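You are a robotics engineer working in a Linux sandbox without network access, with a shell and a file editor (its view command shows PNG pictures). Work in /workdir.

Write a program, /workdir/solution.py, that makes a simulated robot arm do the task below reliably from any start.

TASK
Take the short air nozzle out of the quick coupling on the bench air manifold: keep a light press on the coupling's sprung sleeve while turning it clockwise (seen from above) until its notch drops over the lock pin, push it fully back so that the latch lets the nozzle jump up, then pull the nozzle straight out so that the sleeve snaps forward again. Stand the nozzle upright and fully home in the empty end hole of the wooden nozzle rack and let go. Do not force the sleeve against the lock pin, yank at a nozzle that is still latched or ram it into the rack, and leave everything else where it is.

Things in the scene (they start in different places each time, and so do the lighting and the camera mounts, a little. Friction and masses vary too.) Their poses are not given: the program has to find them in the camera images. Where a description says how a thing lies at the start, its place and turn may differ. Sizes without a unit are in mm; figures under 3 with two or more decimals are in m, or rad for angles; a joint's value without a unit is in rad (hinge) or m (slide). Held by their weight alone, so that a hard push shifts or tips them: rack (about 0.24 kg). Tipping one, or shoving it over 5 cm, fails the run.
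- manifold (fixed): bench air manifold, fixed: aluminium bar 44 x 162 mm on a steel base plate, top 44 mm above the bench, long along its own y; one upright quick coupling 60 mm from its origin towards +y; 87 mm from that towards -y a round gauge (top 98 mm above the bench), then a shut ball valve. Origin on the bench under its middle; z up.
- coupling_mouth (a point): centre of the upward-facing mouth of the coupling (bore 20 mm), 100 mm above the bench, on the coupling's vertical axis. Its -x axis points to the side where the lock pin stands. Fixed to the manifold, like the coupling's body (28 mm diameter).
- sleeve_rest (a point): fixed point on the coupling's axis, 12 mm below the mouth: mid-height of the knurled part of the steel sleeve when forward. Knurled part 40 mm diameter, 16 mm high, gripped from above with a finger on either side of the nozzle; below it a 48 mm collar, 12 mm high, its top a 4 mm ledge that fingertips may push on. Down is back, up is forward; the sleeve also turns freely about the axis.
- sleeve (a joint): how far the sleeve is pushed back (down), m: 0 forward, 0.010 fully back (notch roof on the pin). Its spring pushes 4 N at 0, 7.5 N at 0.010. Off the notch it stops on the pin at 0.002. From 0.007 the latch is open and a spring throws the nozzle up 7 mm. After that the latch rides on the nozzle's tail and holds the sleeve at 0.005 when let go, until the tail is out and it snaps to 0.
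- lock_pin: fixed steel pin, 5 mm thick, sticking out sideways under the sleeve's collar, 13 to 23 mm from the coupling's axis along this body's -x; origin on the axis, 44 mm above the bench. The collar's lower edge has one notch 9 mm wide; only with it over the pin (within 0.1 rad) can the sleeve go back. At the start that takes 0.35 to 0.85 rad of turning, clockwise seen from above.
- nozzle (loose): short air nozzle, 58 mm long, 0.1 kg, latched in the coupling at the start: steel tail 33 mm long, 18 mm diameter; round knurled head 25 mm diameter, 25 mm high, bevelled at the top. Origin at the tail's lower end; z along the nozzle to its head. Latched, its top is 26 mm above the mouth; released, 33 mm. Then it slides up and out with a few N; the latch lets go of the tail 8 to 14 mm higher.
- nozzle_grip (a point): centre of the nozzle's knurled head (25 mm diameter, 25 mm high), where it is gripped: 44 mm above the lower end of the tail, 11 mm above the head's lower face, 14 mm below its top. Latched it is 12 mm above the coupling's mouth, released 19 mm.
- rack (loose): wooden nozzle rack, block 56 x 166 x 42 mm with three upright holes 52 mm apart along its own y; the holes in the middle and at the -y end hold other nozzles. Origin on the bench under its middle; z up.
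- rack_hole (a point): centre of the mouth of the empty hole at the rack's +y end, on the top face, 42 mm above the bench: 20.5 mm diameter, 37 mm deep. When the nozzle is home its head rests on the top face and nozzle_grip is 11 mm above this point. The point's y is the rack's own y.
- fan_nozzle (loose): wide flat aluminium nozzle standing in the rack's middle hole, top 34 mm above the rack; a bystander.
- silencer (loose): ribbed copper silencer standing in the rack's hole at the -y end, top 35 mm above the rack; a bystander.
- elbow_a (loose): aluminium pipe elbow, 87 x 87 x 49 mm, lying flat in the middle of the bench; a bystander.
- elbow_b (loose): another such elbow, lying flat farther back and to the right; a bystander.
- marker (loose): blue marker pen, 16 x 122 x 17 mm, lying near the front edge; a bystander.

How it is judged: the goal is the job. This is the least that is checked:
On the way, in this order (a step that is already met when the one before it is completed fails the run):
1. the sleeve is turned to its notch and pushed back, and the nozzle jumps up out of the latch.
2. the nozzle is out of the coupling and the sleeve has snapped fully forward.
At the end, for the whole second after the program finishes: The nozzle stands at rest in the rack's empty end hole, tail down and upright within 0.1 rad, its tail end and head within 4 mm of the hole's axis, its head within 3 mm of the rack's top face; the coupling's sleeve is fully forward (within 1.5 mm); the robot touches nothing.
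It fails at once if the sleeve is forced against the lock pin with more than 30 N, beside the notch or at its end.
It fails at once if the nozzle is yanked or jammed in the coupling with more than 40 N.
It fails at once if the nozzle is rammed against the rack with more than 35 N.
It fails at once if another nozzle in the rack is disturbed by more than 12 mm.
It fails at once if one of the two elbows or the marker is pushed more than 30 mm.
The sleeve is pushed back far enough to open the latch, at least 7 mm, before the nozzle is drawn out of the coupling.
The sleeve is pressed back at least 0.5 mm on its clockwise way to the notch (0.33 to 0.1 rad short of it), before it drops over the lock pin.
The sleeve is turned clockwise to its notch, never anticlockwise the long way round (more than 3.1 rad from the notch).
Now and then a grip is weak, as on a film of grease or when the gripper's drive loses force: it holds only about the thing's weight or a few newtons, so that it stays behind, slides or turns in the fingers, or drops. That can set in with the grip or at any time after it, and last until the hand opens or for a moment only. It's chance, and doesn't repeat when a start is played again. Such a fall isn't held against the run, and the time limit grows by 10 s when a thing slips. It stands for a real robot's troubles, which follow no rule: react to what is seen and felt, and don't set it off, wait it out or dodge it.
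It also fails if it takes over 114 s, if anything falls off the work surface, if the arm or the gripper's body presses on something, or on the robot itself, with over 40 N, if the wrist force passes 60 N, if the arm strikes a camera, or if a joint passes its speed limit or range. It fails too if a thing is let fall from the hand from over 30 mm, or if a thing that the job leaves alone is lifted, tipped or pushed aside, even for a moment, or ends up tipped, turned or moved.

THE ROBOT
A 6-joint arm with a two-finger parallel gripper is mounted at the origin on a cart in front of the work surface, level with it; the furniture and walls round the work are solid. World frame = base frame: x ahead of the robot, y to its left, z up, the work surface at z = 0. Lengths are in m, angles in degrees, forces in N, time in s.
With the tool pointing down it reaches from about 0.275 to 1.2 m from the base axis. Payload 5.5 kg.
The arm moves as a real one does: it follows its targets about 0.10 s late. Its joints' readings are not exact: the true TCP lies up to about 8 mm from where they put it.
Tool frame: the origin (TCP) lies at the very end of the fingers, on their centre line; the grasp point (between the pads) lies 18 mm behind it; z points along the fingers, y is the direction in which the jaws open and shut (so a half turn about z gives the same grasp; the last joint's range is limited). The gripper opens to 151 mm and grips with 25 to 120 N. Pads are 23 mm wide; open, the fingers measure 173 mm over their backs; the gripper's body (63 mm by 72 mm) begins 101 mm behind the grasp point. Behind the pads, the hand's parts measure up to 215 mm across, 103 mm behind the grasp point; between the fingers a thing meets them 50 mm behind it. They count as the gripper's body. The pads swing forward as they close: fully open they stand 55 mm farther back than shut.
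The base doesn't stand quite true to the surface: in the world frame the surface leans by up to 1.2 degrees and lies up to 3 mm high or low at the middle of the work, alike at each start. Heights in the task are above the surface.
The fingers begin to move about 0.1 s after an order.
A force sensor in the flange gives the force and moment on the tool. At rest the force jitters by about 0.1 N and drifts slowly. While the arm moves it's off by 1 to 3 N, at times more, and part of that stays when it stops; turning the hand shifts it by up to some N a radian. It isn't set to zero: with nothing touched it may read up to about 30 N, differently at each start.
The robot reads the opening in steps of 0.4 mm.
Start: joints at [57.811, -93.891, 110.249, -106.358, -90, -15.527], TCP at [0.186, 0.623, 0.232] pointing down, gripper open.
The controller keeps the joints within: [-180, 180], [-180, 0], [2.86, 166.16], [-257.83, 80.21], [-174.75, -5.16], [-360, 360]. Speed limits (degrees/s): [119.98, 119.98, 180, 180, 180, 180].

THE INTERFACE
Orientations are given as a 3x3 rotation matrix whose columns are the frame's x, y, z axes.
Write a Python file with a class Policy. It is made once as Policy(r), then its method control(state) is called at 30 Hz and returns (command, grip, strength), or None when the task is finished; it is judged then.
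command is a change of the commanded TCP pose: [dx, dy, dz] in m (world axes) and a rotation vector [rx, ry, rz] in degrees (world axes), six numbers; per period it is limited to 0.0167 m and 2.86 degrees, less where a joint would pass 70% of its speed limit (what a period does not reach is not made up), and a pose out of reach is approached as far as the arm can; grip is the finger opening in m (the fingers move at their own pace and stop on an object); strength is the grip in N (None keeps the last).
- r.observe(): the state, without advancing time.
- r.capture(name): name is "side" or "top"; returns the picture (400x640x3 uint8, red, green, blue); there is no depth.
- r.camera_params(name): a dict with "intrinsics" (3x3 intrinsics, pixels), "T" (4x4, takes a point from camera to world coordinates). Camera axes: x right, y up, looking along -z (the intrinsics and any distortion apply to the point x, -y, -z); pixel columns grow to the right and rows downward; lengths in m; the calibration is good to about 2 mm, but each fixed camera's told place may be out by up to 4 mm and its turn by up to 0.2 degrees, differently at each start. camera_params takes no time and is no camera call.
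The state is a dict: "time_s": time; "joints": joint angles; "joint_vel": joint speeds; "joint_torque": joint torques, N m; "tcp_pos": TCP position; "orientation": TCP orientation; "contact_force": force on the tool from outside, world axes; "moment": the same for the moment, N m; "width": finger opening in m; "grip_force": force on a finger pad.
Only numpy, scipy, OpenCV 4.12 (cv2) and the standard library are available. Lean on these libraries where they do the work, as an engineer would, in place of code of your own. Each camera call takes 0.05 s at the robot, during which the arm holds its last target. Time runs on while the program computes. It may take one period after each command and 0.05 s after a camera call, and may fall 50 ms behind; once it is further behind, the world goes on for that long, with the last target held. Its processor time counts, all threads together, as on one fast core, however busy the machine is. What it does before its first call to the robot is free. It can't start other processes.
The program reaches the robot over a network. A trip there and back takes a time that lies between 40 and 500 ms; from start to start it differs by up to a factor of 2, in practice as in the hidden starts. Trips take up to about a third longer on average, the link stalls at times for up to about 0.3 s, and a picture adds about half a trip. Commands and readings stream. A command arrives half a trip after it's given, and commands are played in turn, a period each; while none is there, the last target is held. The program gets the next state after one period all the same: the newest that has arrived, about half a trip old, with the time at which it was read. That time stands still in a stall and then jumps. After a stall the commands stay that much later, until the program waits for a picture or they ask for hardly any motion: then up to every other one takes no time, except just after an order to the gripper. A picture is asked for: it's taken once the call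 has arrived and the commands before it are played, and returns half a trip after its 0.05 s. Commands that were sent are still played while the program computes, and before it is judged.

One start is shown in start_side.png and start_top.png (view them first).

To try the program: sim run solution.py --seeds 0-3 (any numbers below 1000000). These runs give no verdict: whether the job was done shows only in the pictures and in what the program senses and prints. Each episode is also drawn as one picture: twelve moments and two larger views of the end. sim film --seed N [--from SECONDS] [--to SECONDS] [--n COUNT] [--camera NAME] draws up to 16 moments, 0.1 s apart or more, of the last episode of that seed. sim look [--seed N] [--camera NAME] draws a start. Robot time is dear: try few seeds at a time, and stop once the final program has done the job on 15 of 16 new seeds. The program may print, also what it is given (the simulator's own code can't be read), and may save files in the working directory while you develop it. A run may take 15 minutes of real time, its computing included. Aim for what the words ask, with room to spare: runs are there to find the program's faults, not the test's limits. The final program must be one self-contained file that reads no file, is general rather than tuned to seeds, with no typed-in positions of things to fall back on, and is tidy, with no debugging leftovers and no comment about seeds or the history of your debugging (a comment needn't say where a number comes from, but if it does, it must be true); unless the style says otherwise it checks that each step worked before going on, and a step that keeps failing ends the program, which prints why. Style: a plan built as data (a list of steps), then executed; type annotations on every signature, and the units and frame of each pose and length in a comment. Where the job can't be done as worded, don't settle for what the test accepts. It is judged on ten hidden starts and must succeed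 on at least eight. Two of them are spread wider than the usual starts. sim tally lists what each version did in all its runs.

View /workdir/start_side.png

View /workdir/start_top.png

```bash
cd /workdir; ls -la; sim --help; sim run --help; sim look --help; sim film --help; nproc; python3 -c "import cv2,scipy,numpy;print(cv2.__version__,scipy.__version__,numpy.__version__)"
```

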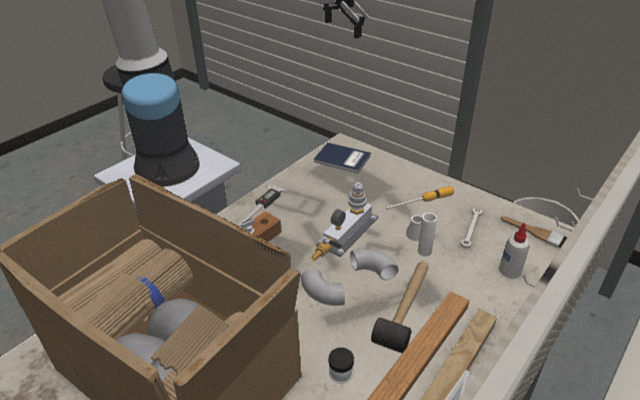

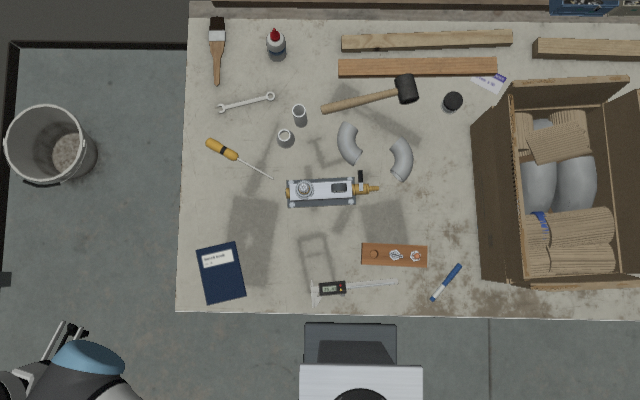

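```text
total 812
drwxr-xr-x  3 agent agent   4096 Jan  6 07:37 .
drwxr-xr-x 23 root  root    4096 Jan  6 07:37 ..
drwxr-xr-x  2 agent agent   4096 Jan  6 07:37 pics
-rw-r--r--  1 agent agent 453401 Jan  1  1970 start_side.png
-rw-r--r--  1 agent agent 361329 Jan  1  1970 start_top.png
usage: sim [-h] {run,look,film,tally} ...

positional arguments:
  {run,look,film,tally}

options:
  -h, --help            show this help message and exit
usage: sim run [-h] [--seeds SEEDS] [--film] program

positional arguments:
  program

options:
  -h, --help     show this help message and exit
  --seeds SEEDS
  --film
usage: sim look [-h] [--seed SEED] [--camera CAMERA]

options:
  -h, --help       show this help message and exit
  --seed SEED
  --camera CAMERA
usage: sim film [-h] [--seed SEED] [--from START] [--to STOP] [--n N]
                [--camera CAMERA]

options:
  -h, --help       show this help message and exit
  --seed SEED
  --from START
  --to STOP
  --n N
  --camera CAMERA
4
4.12.0 1.16.1 2.3.5
```

```bash
cd /workdir; for s in 0 1 2 3; do sim look --seed $s; done; ls -la pics; sim tally
```

```bash
cd /workdir; python3 -c "
import cv2
a=cv2.imread('start_top.png');b=cv2.imread('start_side.png')
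import numpy as np
cv2.imwrite('z.png',np.vstack([cv2.resize(a[160:285,270:440],None,fx=6,fy=6,interpolation=cv2.INTER_CUBIC),cv2.resize(b[170:275,230:400],None,fx=6,fy=6,interpolation=cv2.INTER_CUBIC)]))"
```

View /workdir/z.png

```text
picture: /workdir/pics/look_1.png
picture: /workdir/pics/look_2.png
picture: /workdir/pics/look_3.png
picture: /workdir/pics/look_4.png
total 1824
drwxr-xr-x 2 agent agent   4096 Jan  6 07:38 .
drwxr-xr-x 3 agent agent   4096 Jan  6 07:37 ..
-rw-r--r-- 1 agent agent 459141 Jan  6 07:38 look_1.png
-rw-r--r-- 1 agent agent 456205 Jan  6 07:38 look_2.png
-rw-r--r-- 1 agent agent 464258 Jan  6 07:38 look_3.png
-rw-r--r-- 1 agent agent 467089 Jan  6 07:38 look_4.png
no runs yet
```

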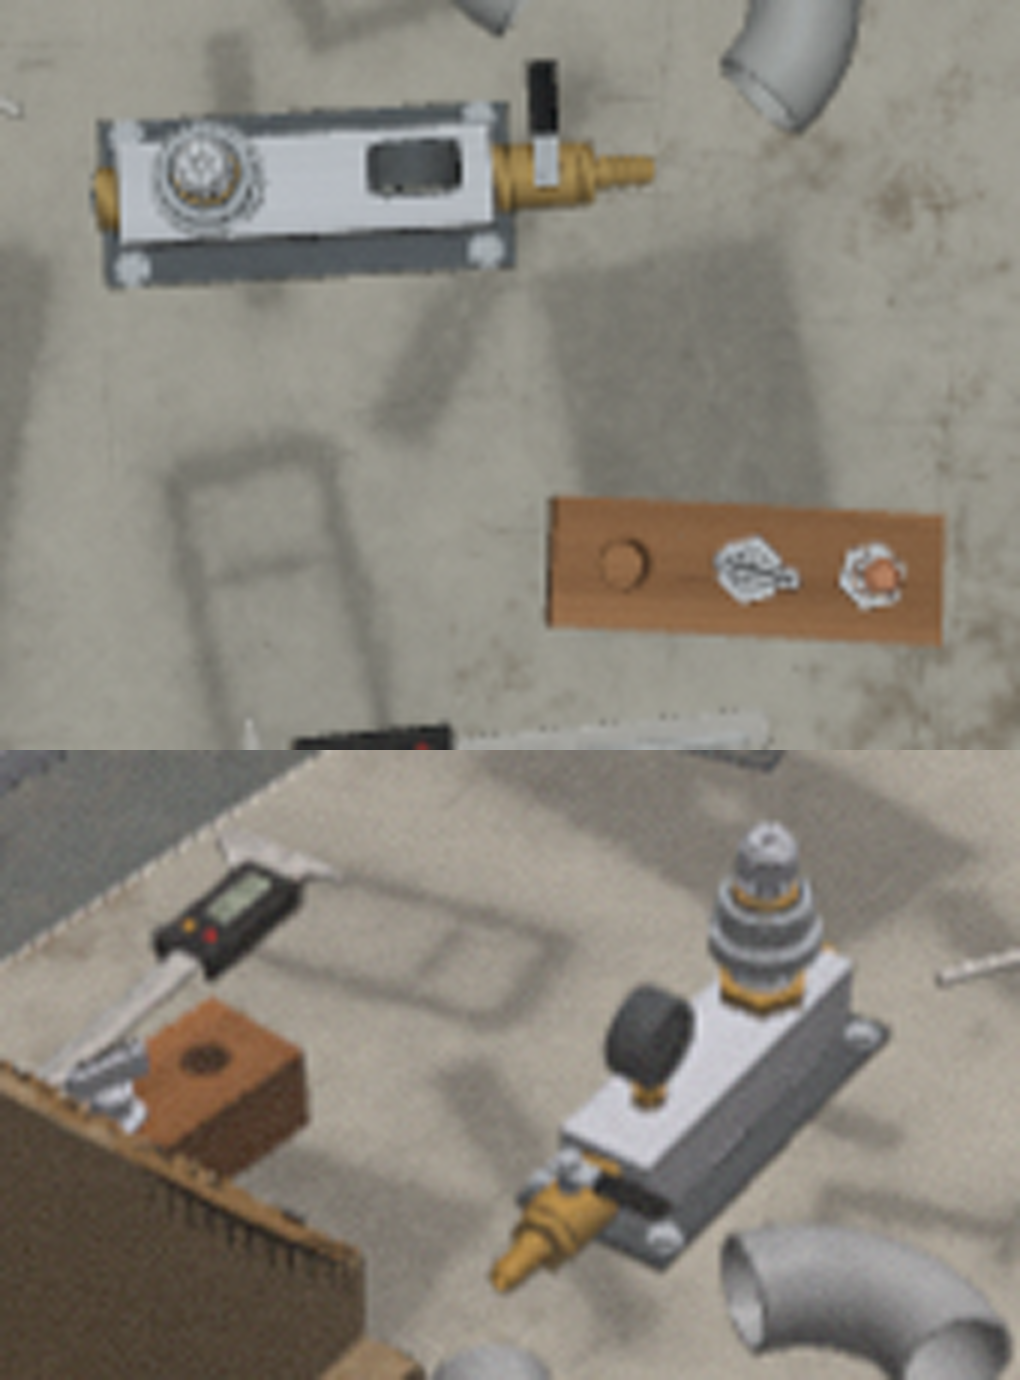

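```bash
cd /workdir; mkdir -p data; cat > grab.py <<'E'
import numpy as np, pickle, time, os
class Policy:
    def __init__(s,r):
        s.r=r
        d={}
        print(r.observe())
        for n in('top','side'):
            d[n]=r.capture(n); d[n+'_p']=r.camera_params(n); print(d[n+'_p'], r.observe()['time_s'])
        d['top2']=r.capture('top')
        d['state']=r.observe()
        k=int(d['top'].astype(np.int64).sum())
        pickle.dump(d,open(f'/workdir/data/g_{k}.pkl','wb')); print(k)
    def control(s,st): return None
E
sim run grab.py --seeds 0-7; ls data pics; python3 -c "
import cv2;print(cv2.imread('pics/look_1.png').shape)"
```

```text
seed 0: ran (2.5 s)
  peaks (forces smoothed over 0.04 s; joint_speed as a share of its limit): {'wrist_N': 0.03, 'joint_speed': 0.0}
  printed:
    {'time_s': 0.0, 'joints': array([  57.81130524,  -93.89065629,  110.24878841, -106.35811866,
            -90.00019056,  -15.52750384]), 'joint_vel': array([ 0.0347027 , -0.01492465, -0.08697944,  0.04300532, -0.08963562,
            0.00203182]), 'joint_torque': array([ 6.23540661e-01, -4.04135117e+01, -4.70777705e+01, -4.49777048e+00,
            4.20784265e-02,  2.02690839e-03]), 'tcp_pos': array([0.18637691, 0.62272074, 0.23200857]), 'orientation': array([[ 2.86711676e-01,  9.58016918e-01,  2.68967779e-06],
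           [ 9.58016918e-01, -2.86711676e-01, -1.97043729e-06],
           [-1.11655023e-06,  3.14170421e-06, -1.00000000e+00]]), 'contact_force': array([ 2.48573734,  4.27530676, -7.12909773]), 'moment': array([ 0.11023347, -0.14463379, -0.04735049]), 'grip_force': 0.0, 'width': 0.150654}
    {'intrinsics': array([[531.91776694,   0.        , 321.58255812],
           [  0.        , 531.91776694, 199.29042189],
           [  0.        ,   0.        ,   1.        ]]), 'T': array([[ 0.00404393,  0.99537323, -0.09599885,  0.43579531],
           [-0.99996842,  0.00468198,  0.00642209,  0.11456306],
           [ 0.00684184,  0.09596985,  0.99536073,  1.40305054],
           [ 0.        ,  0.        ,  0.        ,  1.        ]])} 0.2917
    {'intrinsics': array([[530.99340704,   0.        , 322.34788665],
           [  0.        , 530.99340704, 195.08053652],
           [  0.        ,   0.        ,   1.        ]]), 'T': array([[ 0.77773623, -0.39045094,  0.49261996,  1.18374413],
           [ 0.62853209,  0.49375605, -0.60095955, -0.70471531],
           [-0.00858887,  0.77701546,  0.62942291,  0.91939703],
           [ 0.        ,  0.        ,  0.        ,  1.        ]])} 0.675
    86429882
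seed 1: ran (2.8 s)
  peaks (forces smoothed over 0.04 s; joint_speed as a share of its limit): {'wrist_N': 0.03, 'joint_speed': 0.0}
  printed:
    {'time_s': 0.0, 'joints': array([  57.8114638 ,  -93.89051099,  110.24856729, -106.35827649,
            -90.00014577,  -15.52708445]), 'joint_vel': array([ 0.00776923,  0.00406157, -0.081235  ,  0.05759415, -0.01468819,
            0.03601567]), 'joint_torque': array([ 6.24579358e-01, -4.04197927e+01, -4.70753999e+01, -4.49705915e+00,
            4.73713910e-02,  4.57142995e-03]), 'tcp_pos': array([0.18637673, 0.62272429, 0.23200989]), 'orientation': array([[ 2.86716038e-01,  9.58015612e-01,  4.20032866e-06],
           [ 9.58015612e-01, -2.86716038e-01,  1.89696856e-06],
           [ 3.02162709e-06,  3.48008913e-06, -1.00000000e+00]]), 'contact_force': array([ 0.49789646, -4.43389375, -1.84799667]), 'moment': array([-0.04001197,  0.02025945, -0.04409376]), 'grip_force': 0.0, 'width': 0.150654}
    {'intrinsics': array([[531.91776694,   0.        , 321.58255812],
           [  0.        , 531.91776694, 199.29042189],
           [  0.        ,   0.        ,   1.        ]]), 'T': array([[-0.01947765,  0.99726574, -0.07128576,  0.43808107],
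           [-0.9997446 , -0.01860948,  0.01282279,  0.10310332],
           [ 0.01146114,  0.07151731,  0.99737351,  1.40024031],
           [ 0.        ,  0.        ,  0.        ,  1.        ]])} 0.3583
    {'intrinsics': array([[530.99340704,   0.        , 322.34788665],
           [  0.        , 530.99340704, 195.08053652],
           [  0.        ,   0.        ,   1.        ]]), 'T': array([[ 0.76204147, -0.4178798 ,  0.49464054,  1.20097989],
           [ 0.64752398,  0.49454232, -0.57977632, -0.69940118],
           [-0.00234387,  0.76210522,  0.64744895,  0.94255226],
           [ 0.        ,  0.        ,  0.        ,  1.        ]])} 0.8583
    85518081
seed 2: ran (2.58 s)
  peaks (forces smoothed over 0.04 s; joint_speed as a share of its limit): {'wrist_N': 0.03, 'joint_speed': 0.0}
  printed:
    {'time_s': 0.0, 'joints': array([  57.81167721,  -93.89050556,  110.24866926, -106.35813345,
            -90.00031828,  -15.52695725]), 'joint_vel': array([ 0.00291228, -0.02025561, -0.02320825,  0.07326766, -0.03356029,
           -0.02660685]), 'joint_torque': array([ 6.23557868e-01, -4.04240148e+01, -4.70779577e+01, -4.49786596e+00,
            4.25130499e-02, -3.33932577e-03]), 'tcp_pos': array([0.18637437, 0.62272266, 0.23200834]), 'orientation': array([[ 2.86714596e-01,  9.58016044e-01,  4.41987002e-06],
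           [ 9.58016044e-01, -2.86714596e-01, -3.40608110e-06],
           [-1.99583909e-06,  5.21087956e-06, -1.00000000e+00]]), 'contact_force': array([-0.19034272, -1.39515195, -6.21330407]), 'moment': array([ 0.04707793,  0.08799187, -0.01993033]), 'grip_force': 0.0, 'width': 0.150654}
    {'intrinsics': array([[531.91776694,   0.        , 321.58255812],
           [  0.        , 531.91776694, 199.29042189],
           [  0.        ,   0.        ,   1.        ]]), 'T': array([[-2.90348640e-02,  9.95319412e-01, -9.21750755e-02,
             4.22264916e-01],
           [-9.99578395e-01, -2.89201642e-02,  2.58011092e-03,
             9.66672066e-02],
           [-9.76838306e-05,  9.22111272e-02,  9.95739473e-01,
             1.42670979e+00],
           [ 0.00000000e+00,  0.00000000e+00,  0.00000000e+00,
             1.00000000e+00]])} 0.2917
    {'intrinsics': array([[530.99340704,   0.        , 322.34788665],
           [  0.        , 530.99340704, 195.08053652],
           [  0.        ,   0.        ,   1.        ]]), 'T': array([[ 0.78393733, -0.38623282,  0.4860725 ,  1.20557151],
           [ 0.62082029,  0.49391609, -0.60879312, -0.70571188],
           [-0.00494315,  0.77901932,  0.62698043,  0.93737439],
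           [ 0.        ,  0.        ,  0.        ,  1.        ]])} 0.725
    86899293
seed 3: ran (2.77 s)
  peaks (forces smoothed over 0.04 s; joint_speed as a share of its limit): {'wrist_N': 0.03, 'joint_speed': 0.0}
  printed:
    {'time_s': 0.0, 'joints': array([  57.81152343,  -93.89053409,  110.2485109 , -106.35815146,
            -89.99993237,  -15.527168  ]), 'joint_vel': array([-0.00350187,  0.01665582, -0.04371353,  0.08102066, -0.06485426,
           -0.01746049]), 'joint_torque': array([ 6.19548924e-01, -4.04311085e+01, -4.70790368e+01, -4.49249222e+00,
            4.47733285e-02, -5.75926710e-04]), 'tcp_pos': array([0.18637464, 0.62272499, 0.23201054]), 'orientation': array([[ 2.86713644e-01,  9.58016329e-01,  6.24958681e-07],
           [ 9.58016329e-01, -2.86713644e-01,  3.20852368e-06],
           [ 3.25300226e-06, -3.21206894e-07, -1.00000000e+00]]), 'contact_force': array([2.12684719, 0.2323746 , 0.66920339]), 'moment': array([ 0.0007182 , -0.02884242, -0.00892631]), 'grip_force': 0.0, 'width': 0.150654}
    {'intrinsics': array([[531.91776694,   0.        , 321.58255812],
           [  0.        , 531.91776694, 199.29042189],
           [  0.        ,   0.        ,   1.        ]]), 'T': array([[-1.25514798e-02,  9.96790216e-01, -7.90678568e-02,
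             4.37805467e-01],
           [-9.99921181e-01, -1.24880518e-02,  1.29664151e-03,
             9.60938976e-02],
           [ 3.05076074e-04,  7.90778995e-02,  9.96868393e-01,
             1.42224699e+00],
           [ 0.00000000e+00,  0.00000000e+00,  0.00000000e+00,
             1.00000000e+00]])} 0.35
    {'intrinsics': array([[530.99340704,   0.        , 322.34788665],
           [  0.        , 530.99340704, 195.08053652],
           [  0.        ,   0.        ,   1.        ]]), 'T': array([[ 0.77752462, -0.41811323,  0.46971991,  1.18322561],
           [ 0.62830725,  0.48541643, -0.6079481 , -0.70908047],
           [ 0.02618138,  0.76782304,  0.6401268 ,  0.93345625],
           [ 0.        ,  0.        ,  0.        ,  1.        ]])} 0.8167
    86169644
seed 4: ran (2.71 s)
  peaks (forces smoothed over 0.04 s; joint_speed as a share of its limit): {'wrist_N': 0.03, 'joint_speed': 0.0}
  printed:
    {'time_s': 0.0, 'joints': array([  57.81150117,  -93.89050431,  110.24862449, -106.35802433,
            -90.0001127 ,  -15.5271788 ]), 'joint_vel': array([ 0.01096968,  0.00641867, -0.05905412,  0.04182997, -0.0751365 ,
            0.01129648]), 'joint_torque': array([ 6.22722536e-01, -4.04277312e+01, -4.70790583e+01, -4.49596649e+00,
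            3.82294273e-02, -2.51014813e-03]), 'tcp_pos': array([0.18637489, 0.62272258, 0.23200862]), 'orientation': array([[ 2.86713835e-01,  9.58016272e-01,  7.73473901e-07],
           [ 9.58016272e-01, -2.86713835e-01, -2.46356723e-06],
           [-2.13837182e-06,  1.44733939e-06, -1.00000000e+00]]), 'contact_force': array([-5.56647255, -0.68473535, -1.55779572]), 'moment': array([-0.00223642,  0.17238111, -0.05338382]), 'grip_force': 0.0, 'width': 0.150654}
    {'intrinsics': array([[531.91776694,   0.        , 321.58255812],
           [  0.        , 531.91776694, 199.29042189],
           [  0.        ,   0.        ,   1.        ]]), 'T': array([[-0.03115095,  0.9945781 , -0.09921705,  0.43958791],
           [-0.9994684 , -0.03004029,  0.012669  ,  0.10257871],
           [ 0.0096198 ,  0.09955895,  0.99498516,  1.39766232],
           [ 0.        ,  0.        ,  0.        ,  1.        ]])} 0.3417
    {'intrinsics': array([[530.99340704,   0.        , 322.34788665],
           [  0.        , 530.99340704, 195.08053652],
           [  0.        ,   0.        ,   1.        ]]), 'T': array([[ 0.75912768, -0.43294533,  0.48609002,  1.19102502],
           [ 0.6504645 ,  0.47594033, -0.59192629, -0.69742623],
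           [ 0.02492188,  0.76553193,  0.64291505,  0.94348283],
           [ 0.        ,  0.        ,  0.        ,  1.        ]])} 0.8
    81594402
seed 5: ran (2.41 s)
  peaks (forces smoothed over 0.04 s; joint_speed as a share of its limit): {'wrist_N': 0.03, 'joint_speed': 0.0}
  printed:
    {'time_s': 0.0, 'joints': array([  57.81153538,  -93.89067243,  110.24858326, -106.35839326,
            -90.00008258,  -15.52737803]), 'joint_vel': array([ 0.02580974,  0.03830066, -0.0669641 ,  0.02445269, -0.04515628,
            0.00141944]), 'joint_torque': array([ 6.23196321e-01, -4.04365100e+01, -4.70838558e+01, -4.49375881e+00,
            3.69438563e-02,  2.34093874e-03]), 'tcp_pos': array([0.18637585, 0.6227252 , 0.23201171]), 'orientation': array([[ 2.86709932e-01,  9.58017440e-01,  5.70512329e-06],
           [ 9.58017440e-01, -2.86709932e-01,  6.35809339e-06],
           [ 7.72687986e-06,  3.64267909e-06, -1.00000000e+00]]), 'contact_force': array([ 0.76938593, -4.95259136, -1.04393334]), 'moment': array([-0.29961087, -0.09134433,  0.20181855]), 'grip_force': 0.0, 'width': 0.150654}
    {'intrinsics': array([[531.91776694,   0.        , 321.58255812],
           [  0.        , 531.91776694, 199.29042189],
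           [  0.        ,   0.        ,   1.        ]]), 'T': array([[-0.01898136,  0.9942788 , -0.10511602,  0.41196147],
           [-0.99979655, -0.01815818,  0.00878264,  0.10265903],
           [ 0.00682368,  0.10526134,  0.99442118,  1.42812808],
           [ 0.        ,  0.        ,  0.        ,  1.        ]])} 0.2583
    {'intrinsics': array([[530.99340704,   0.        , 322.34788665],
           [  0.        , 530.99340704, 195.08053652],
           [  0.        ,   0.        ,   1.        ]]), 'T': array([[ 0.7770085 , -0.38517476,  0.49789376,  1.2142443 ],
           [ 0.62942519,  0.48674802, -0.60572295, -0.70865171],
           [-0.00903961,  0.78403876,  0.62064605,  0.92652946],
           [ 0.        ,  0.        ,  0.        ,  1.        ]])} 0.625
    81773349
seed 6: ran (2.7 s)
  peaks (forces smoothed over 0.04 s; joint_speed as a share of its limit): {'wrist_N': 0.03, 'joint_speed': 0.0}
  printed:
    {'time_s': 0.0, 'joints': array([  57.811291  ,  -93.89069848,  110.24857753, -106.35821949,
            -90.00037097,  -15.52698462]), 'joint_vel': array([-0.00582873,  0.03077562, -0.04510658,  0.03875472, -0.06963773,
            0.01420216]), 'joint_torque': array([ 6.21233101e-01, -4.04282368e+01, -4.70782746e+01, -4.49147780e+00,
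            4.70971125e-02,  2.25279441e-03]), 'tcp_pos': array([0.18637958, 0.62272233, 0.2320117 ]), 'orientation': array([[ 2.86720596e-01,  9.58014248e-01,  8.64461616e-06],
           [ 9.58014248e-01, -2.86720596e-01,  1.57925480e-06],
           [ 3.99153810e-06,  7.82886057e-06, -1.00000000e+00]]), 'contact_force': array([-2.02431051,  5.84877811,  0.60954924]), 'moment': array([0.15530379, 0.04002411, 0.06457068]), 'grip_force': 0.0, 'width': 0.150654}
    {'intrinsics': array([[531.91776694,   0.        , 321.58255812],
           [  0.        , 531.91776694, 199.29042189],
           [  0.        ,   0.        ,   1.        ]]), 'T': array([[ 2.40266399e-02,  9.95685022e-01, -8.96329065e-02,
             4.20787020e-01],
           [-9.99710093e-01,  2.40702129e-02, -5.94915178e-04,
             8.42112276e-02],
           [ 1.56513501e-03,  8.96212152e-02,  9.95974693e-01,
             1.42411469e+00],
           [ 0.00000000e+00,  0.00000000e+00,  0.00000000e+00,
             1.00000000e+00]])} 0.3167
    {'intrinsics': array([[530.99340704,   0.        , 322.34788665],
           [  0.        , 530.99340704, 195.08053652],
           [  0.        ,   0.        ,   1.        ]]), 'T': array([[ 0.78426492, -0.40164191,  0.47287664,  1.18689873],
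           [ 0.62032004,  0.49352641, -0.60961851, -0.7123016 ],
           [ 0.01147123,  0.77143727,  0.63620198,  0.94329944],
           [ 0.        ,  0.        ,  0.        ,  1.        ]])} 0.7917
    80781985
seed 7: ran (2.62 s)
  peaks (forces smoothed over 0.04 s; joint_speed as a share of its limit): {'wrist_N': 0.03, 'joint_speed': 0.0}
  printed:
    {'time_s': 0.0, 'joints': array([  57.8113491 ,  -93.8904989 ,  110.24854375, -106.35845415,
            -90.00011142,  -15.52732669]), 'joint_vel': array([-0.0003047 , -0.00133294, -0.045918  ,  0.06272271, -0.02486476,
           -0.02048164]), 'joint_torque': array([ 6.22598162e-01, -4.04228364e+01, -4.70821569e+01, -4.48690984e+00,
            3.88428763e-02, -6.55022436e-03]), 'tcp_pos': array([0.18637856, 0.6227253 , 0.2320104 ]), 'orientation': array([[ 2.86713905e-01,  9.58016251e-01,  5.45121979e-06],
           [ 9.58016251e-01, -2.86713905e-01,  5.00971654e-06],
           [ 6.36233037e-06,  3.78600176e-06, -1.00000000e+00]]), 'contact_force': array([ 1.26064014, -4.07779781,  0.39179564]), 'moment': array([-0.08081838, -0.02975089, -0.00037723]), 'grip_force': 0.0, 'width': 0.150654}
    {'intrinsics': array([[531.91776694,   0.        , 321.58255812],
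           [  0.        , 531.91776694, 199.29042189],
           [  0.        ,   0.        ,   1.        ]]), 'T': array([[-0.01584748,  0.99710566, -0.07435836,  0.43936892],
           [-0.99932833, -0.01333743,  0.03413202,  0.11436381],
           [ 0.03304148,  0.07484932,  0.9966473 ,  1.39528025],
           [ 0.        ,  0.        ,  0.        ,  1.        ]])} 0.3083
    {'intrinsics': array([[530.99340704,   0.        , 322.34788665],
           [  0.        , 530.99340704, 195.08053652],
           [  0.        ,   0.        ,   1.        ]]), 'T': array([[ 0.77162952, -0.40783597,  0.4881165 ,  1.1857162 ],
           [ 0.63561513,  0.465309  , -0.61602025, -0.72515216],
           [ 0.02411021,  0.78559364,  0.61827287,  0.91185346],
           [ 0.        ,  0.        ,  0.        ,  1.        ]])} 0.7417
    84291128
8 run
data:
g_80781985.pkl
g_81594402.pkl
g_81773349.pkl
g_84291128.pkl
g_85518081.pkl
g_86169644.pkl
g_86429882.pkl
g_86899293.pkl

pics:
look_1.png
look_2.png
look_3.png
look_4.png
(400, 640, 3)
```

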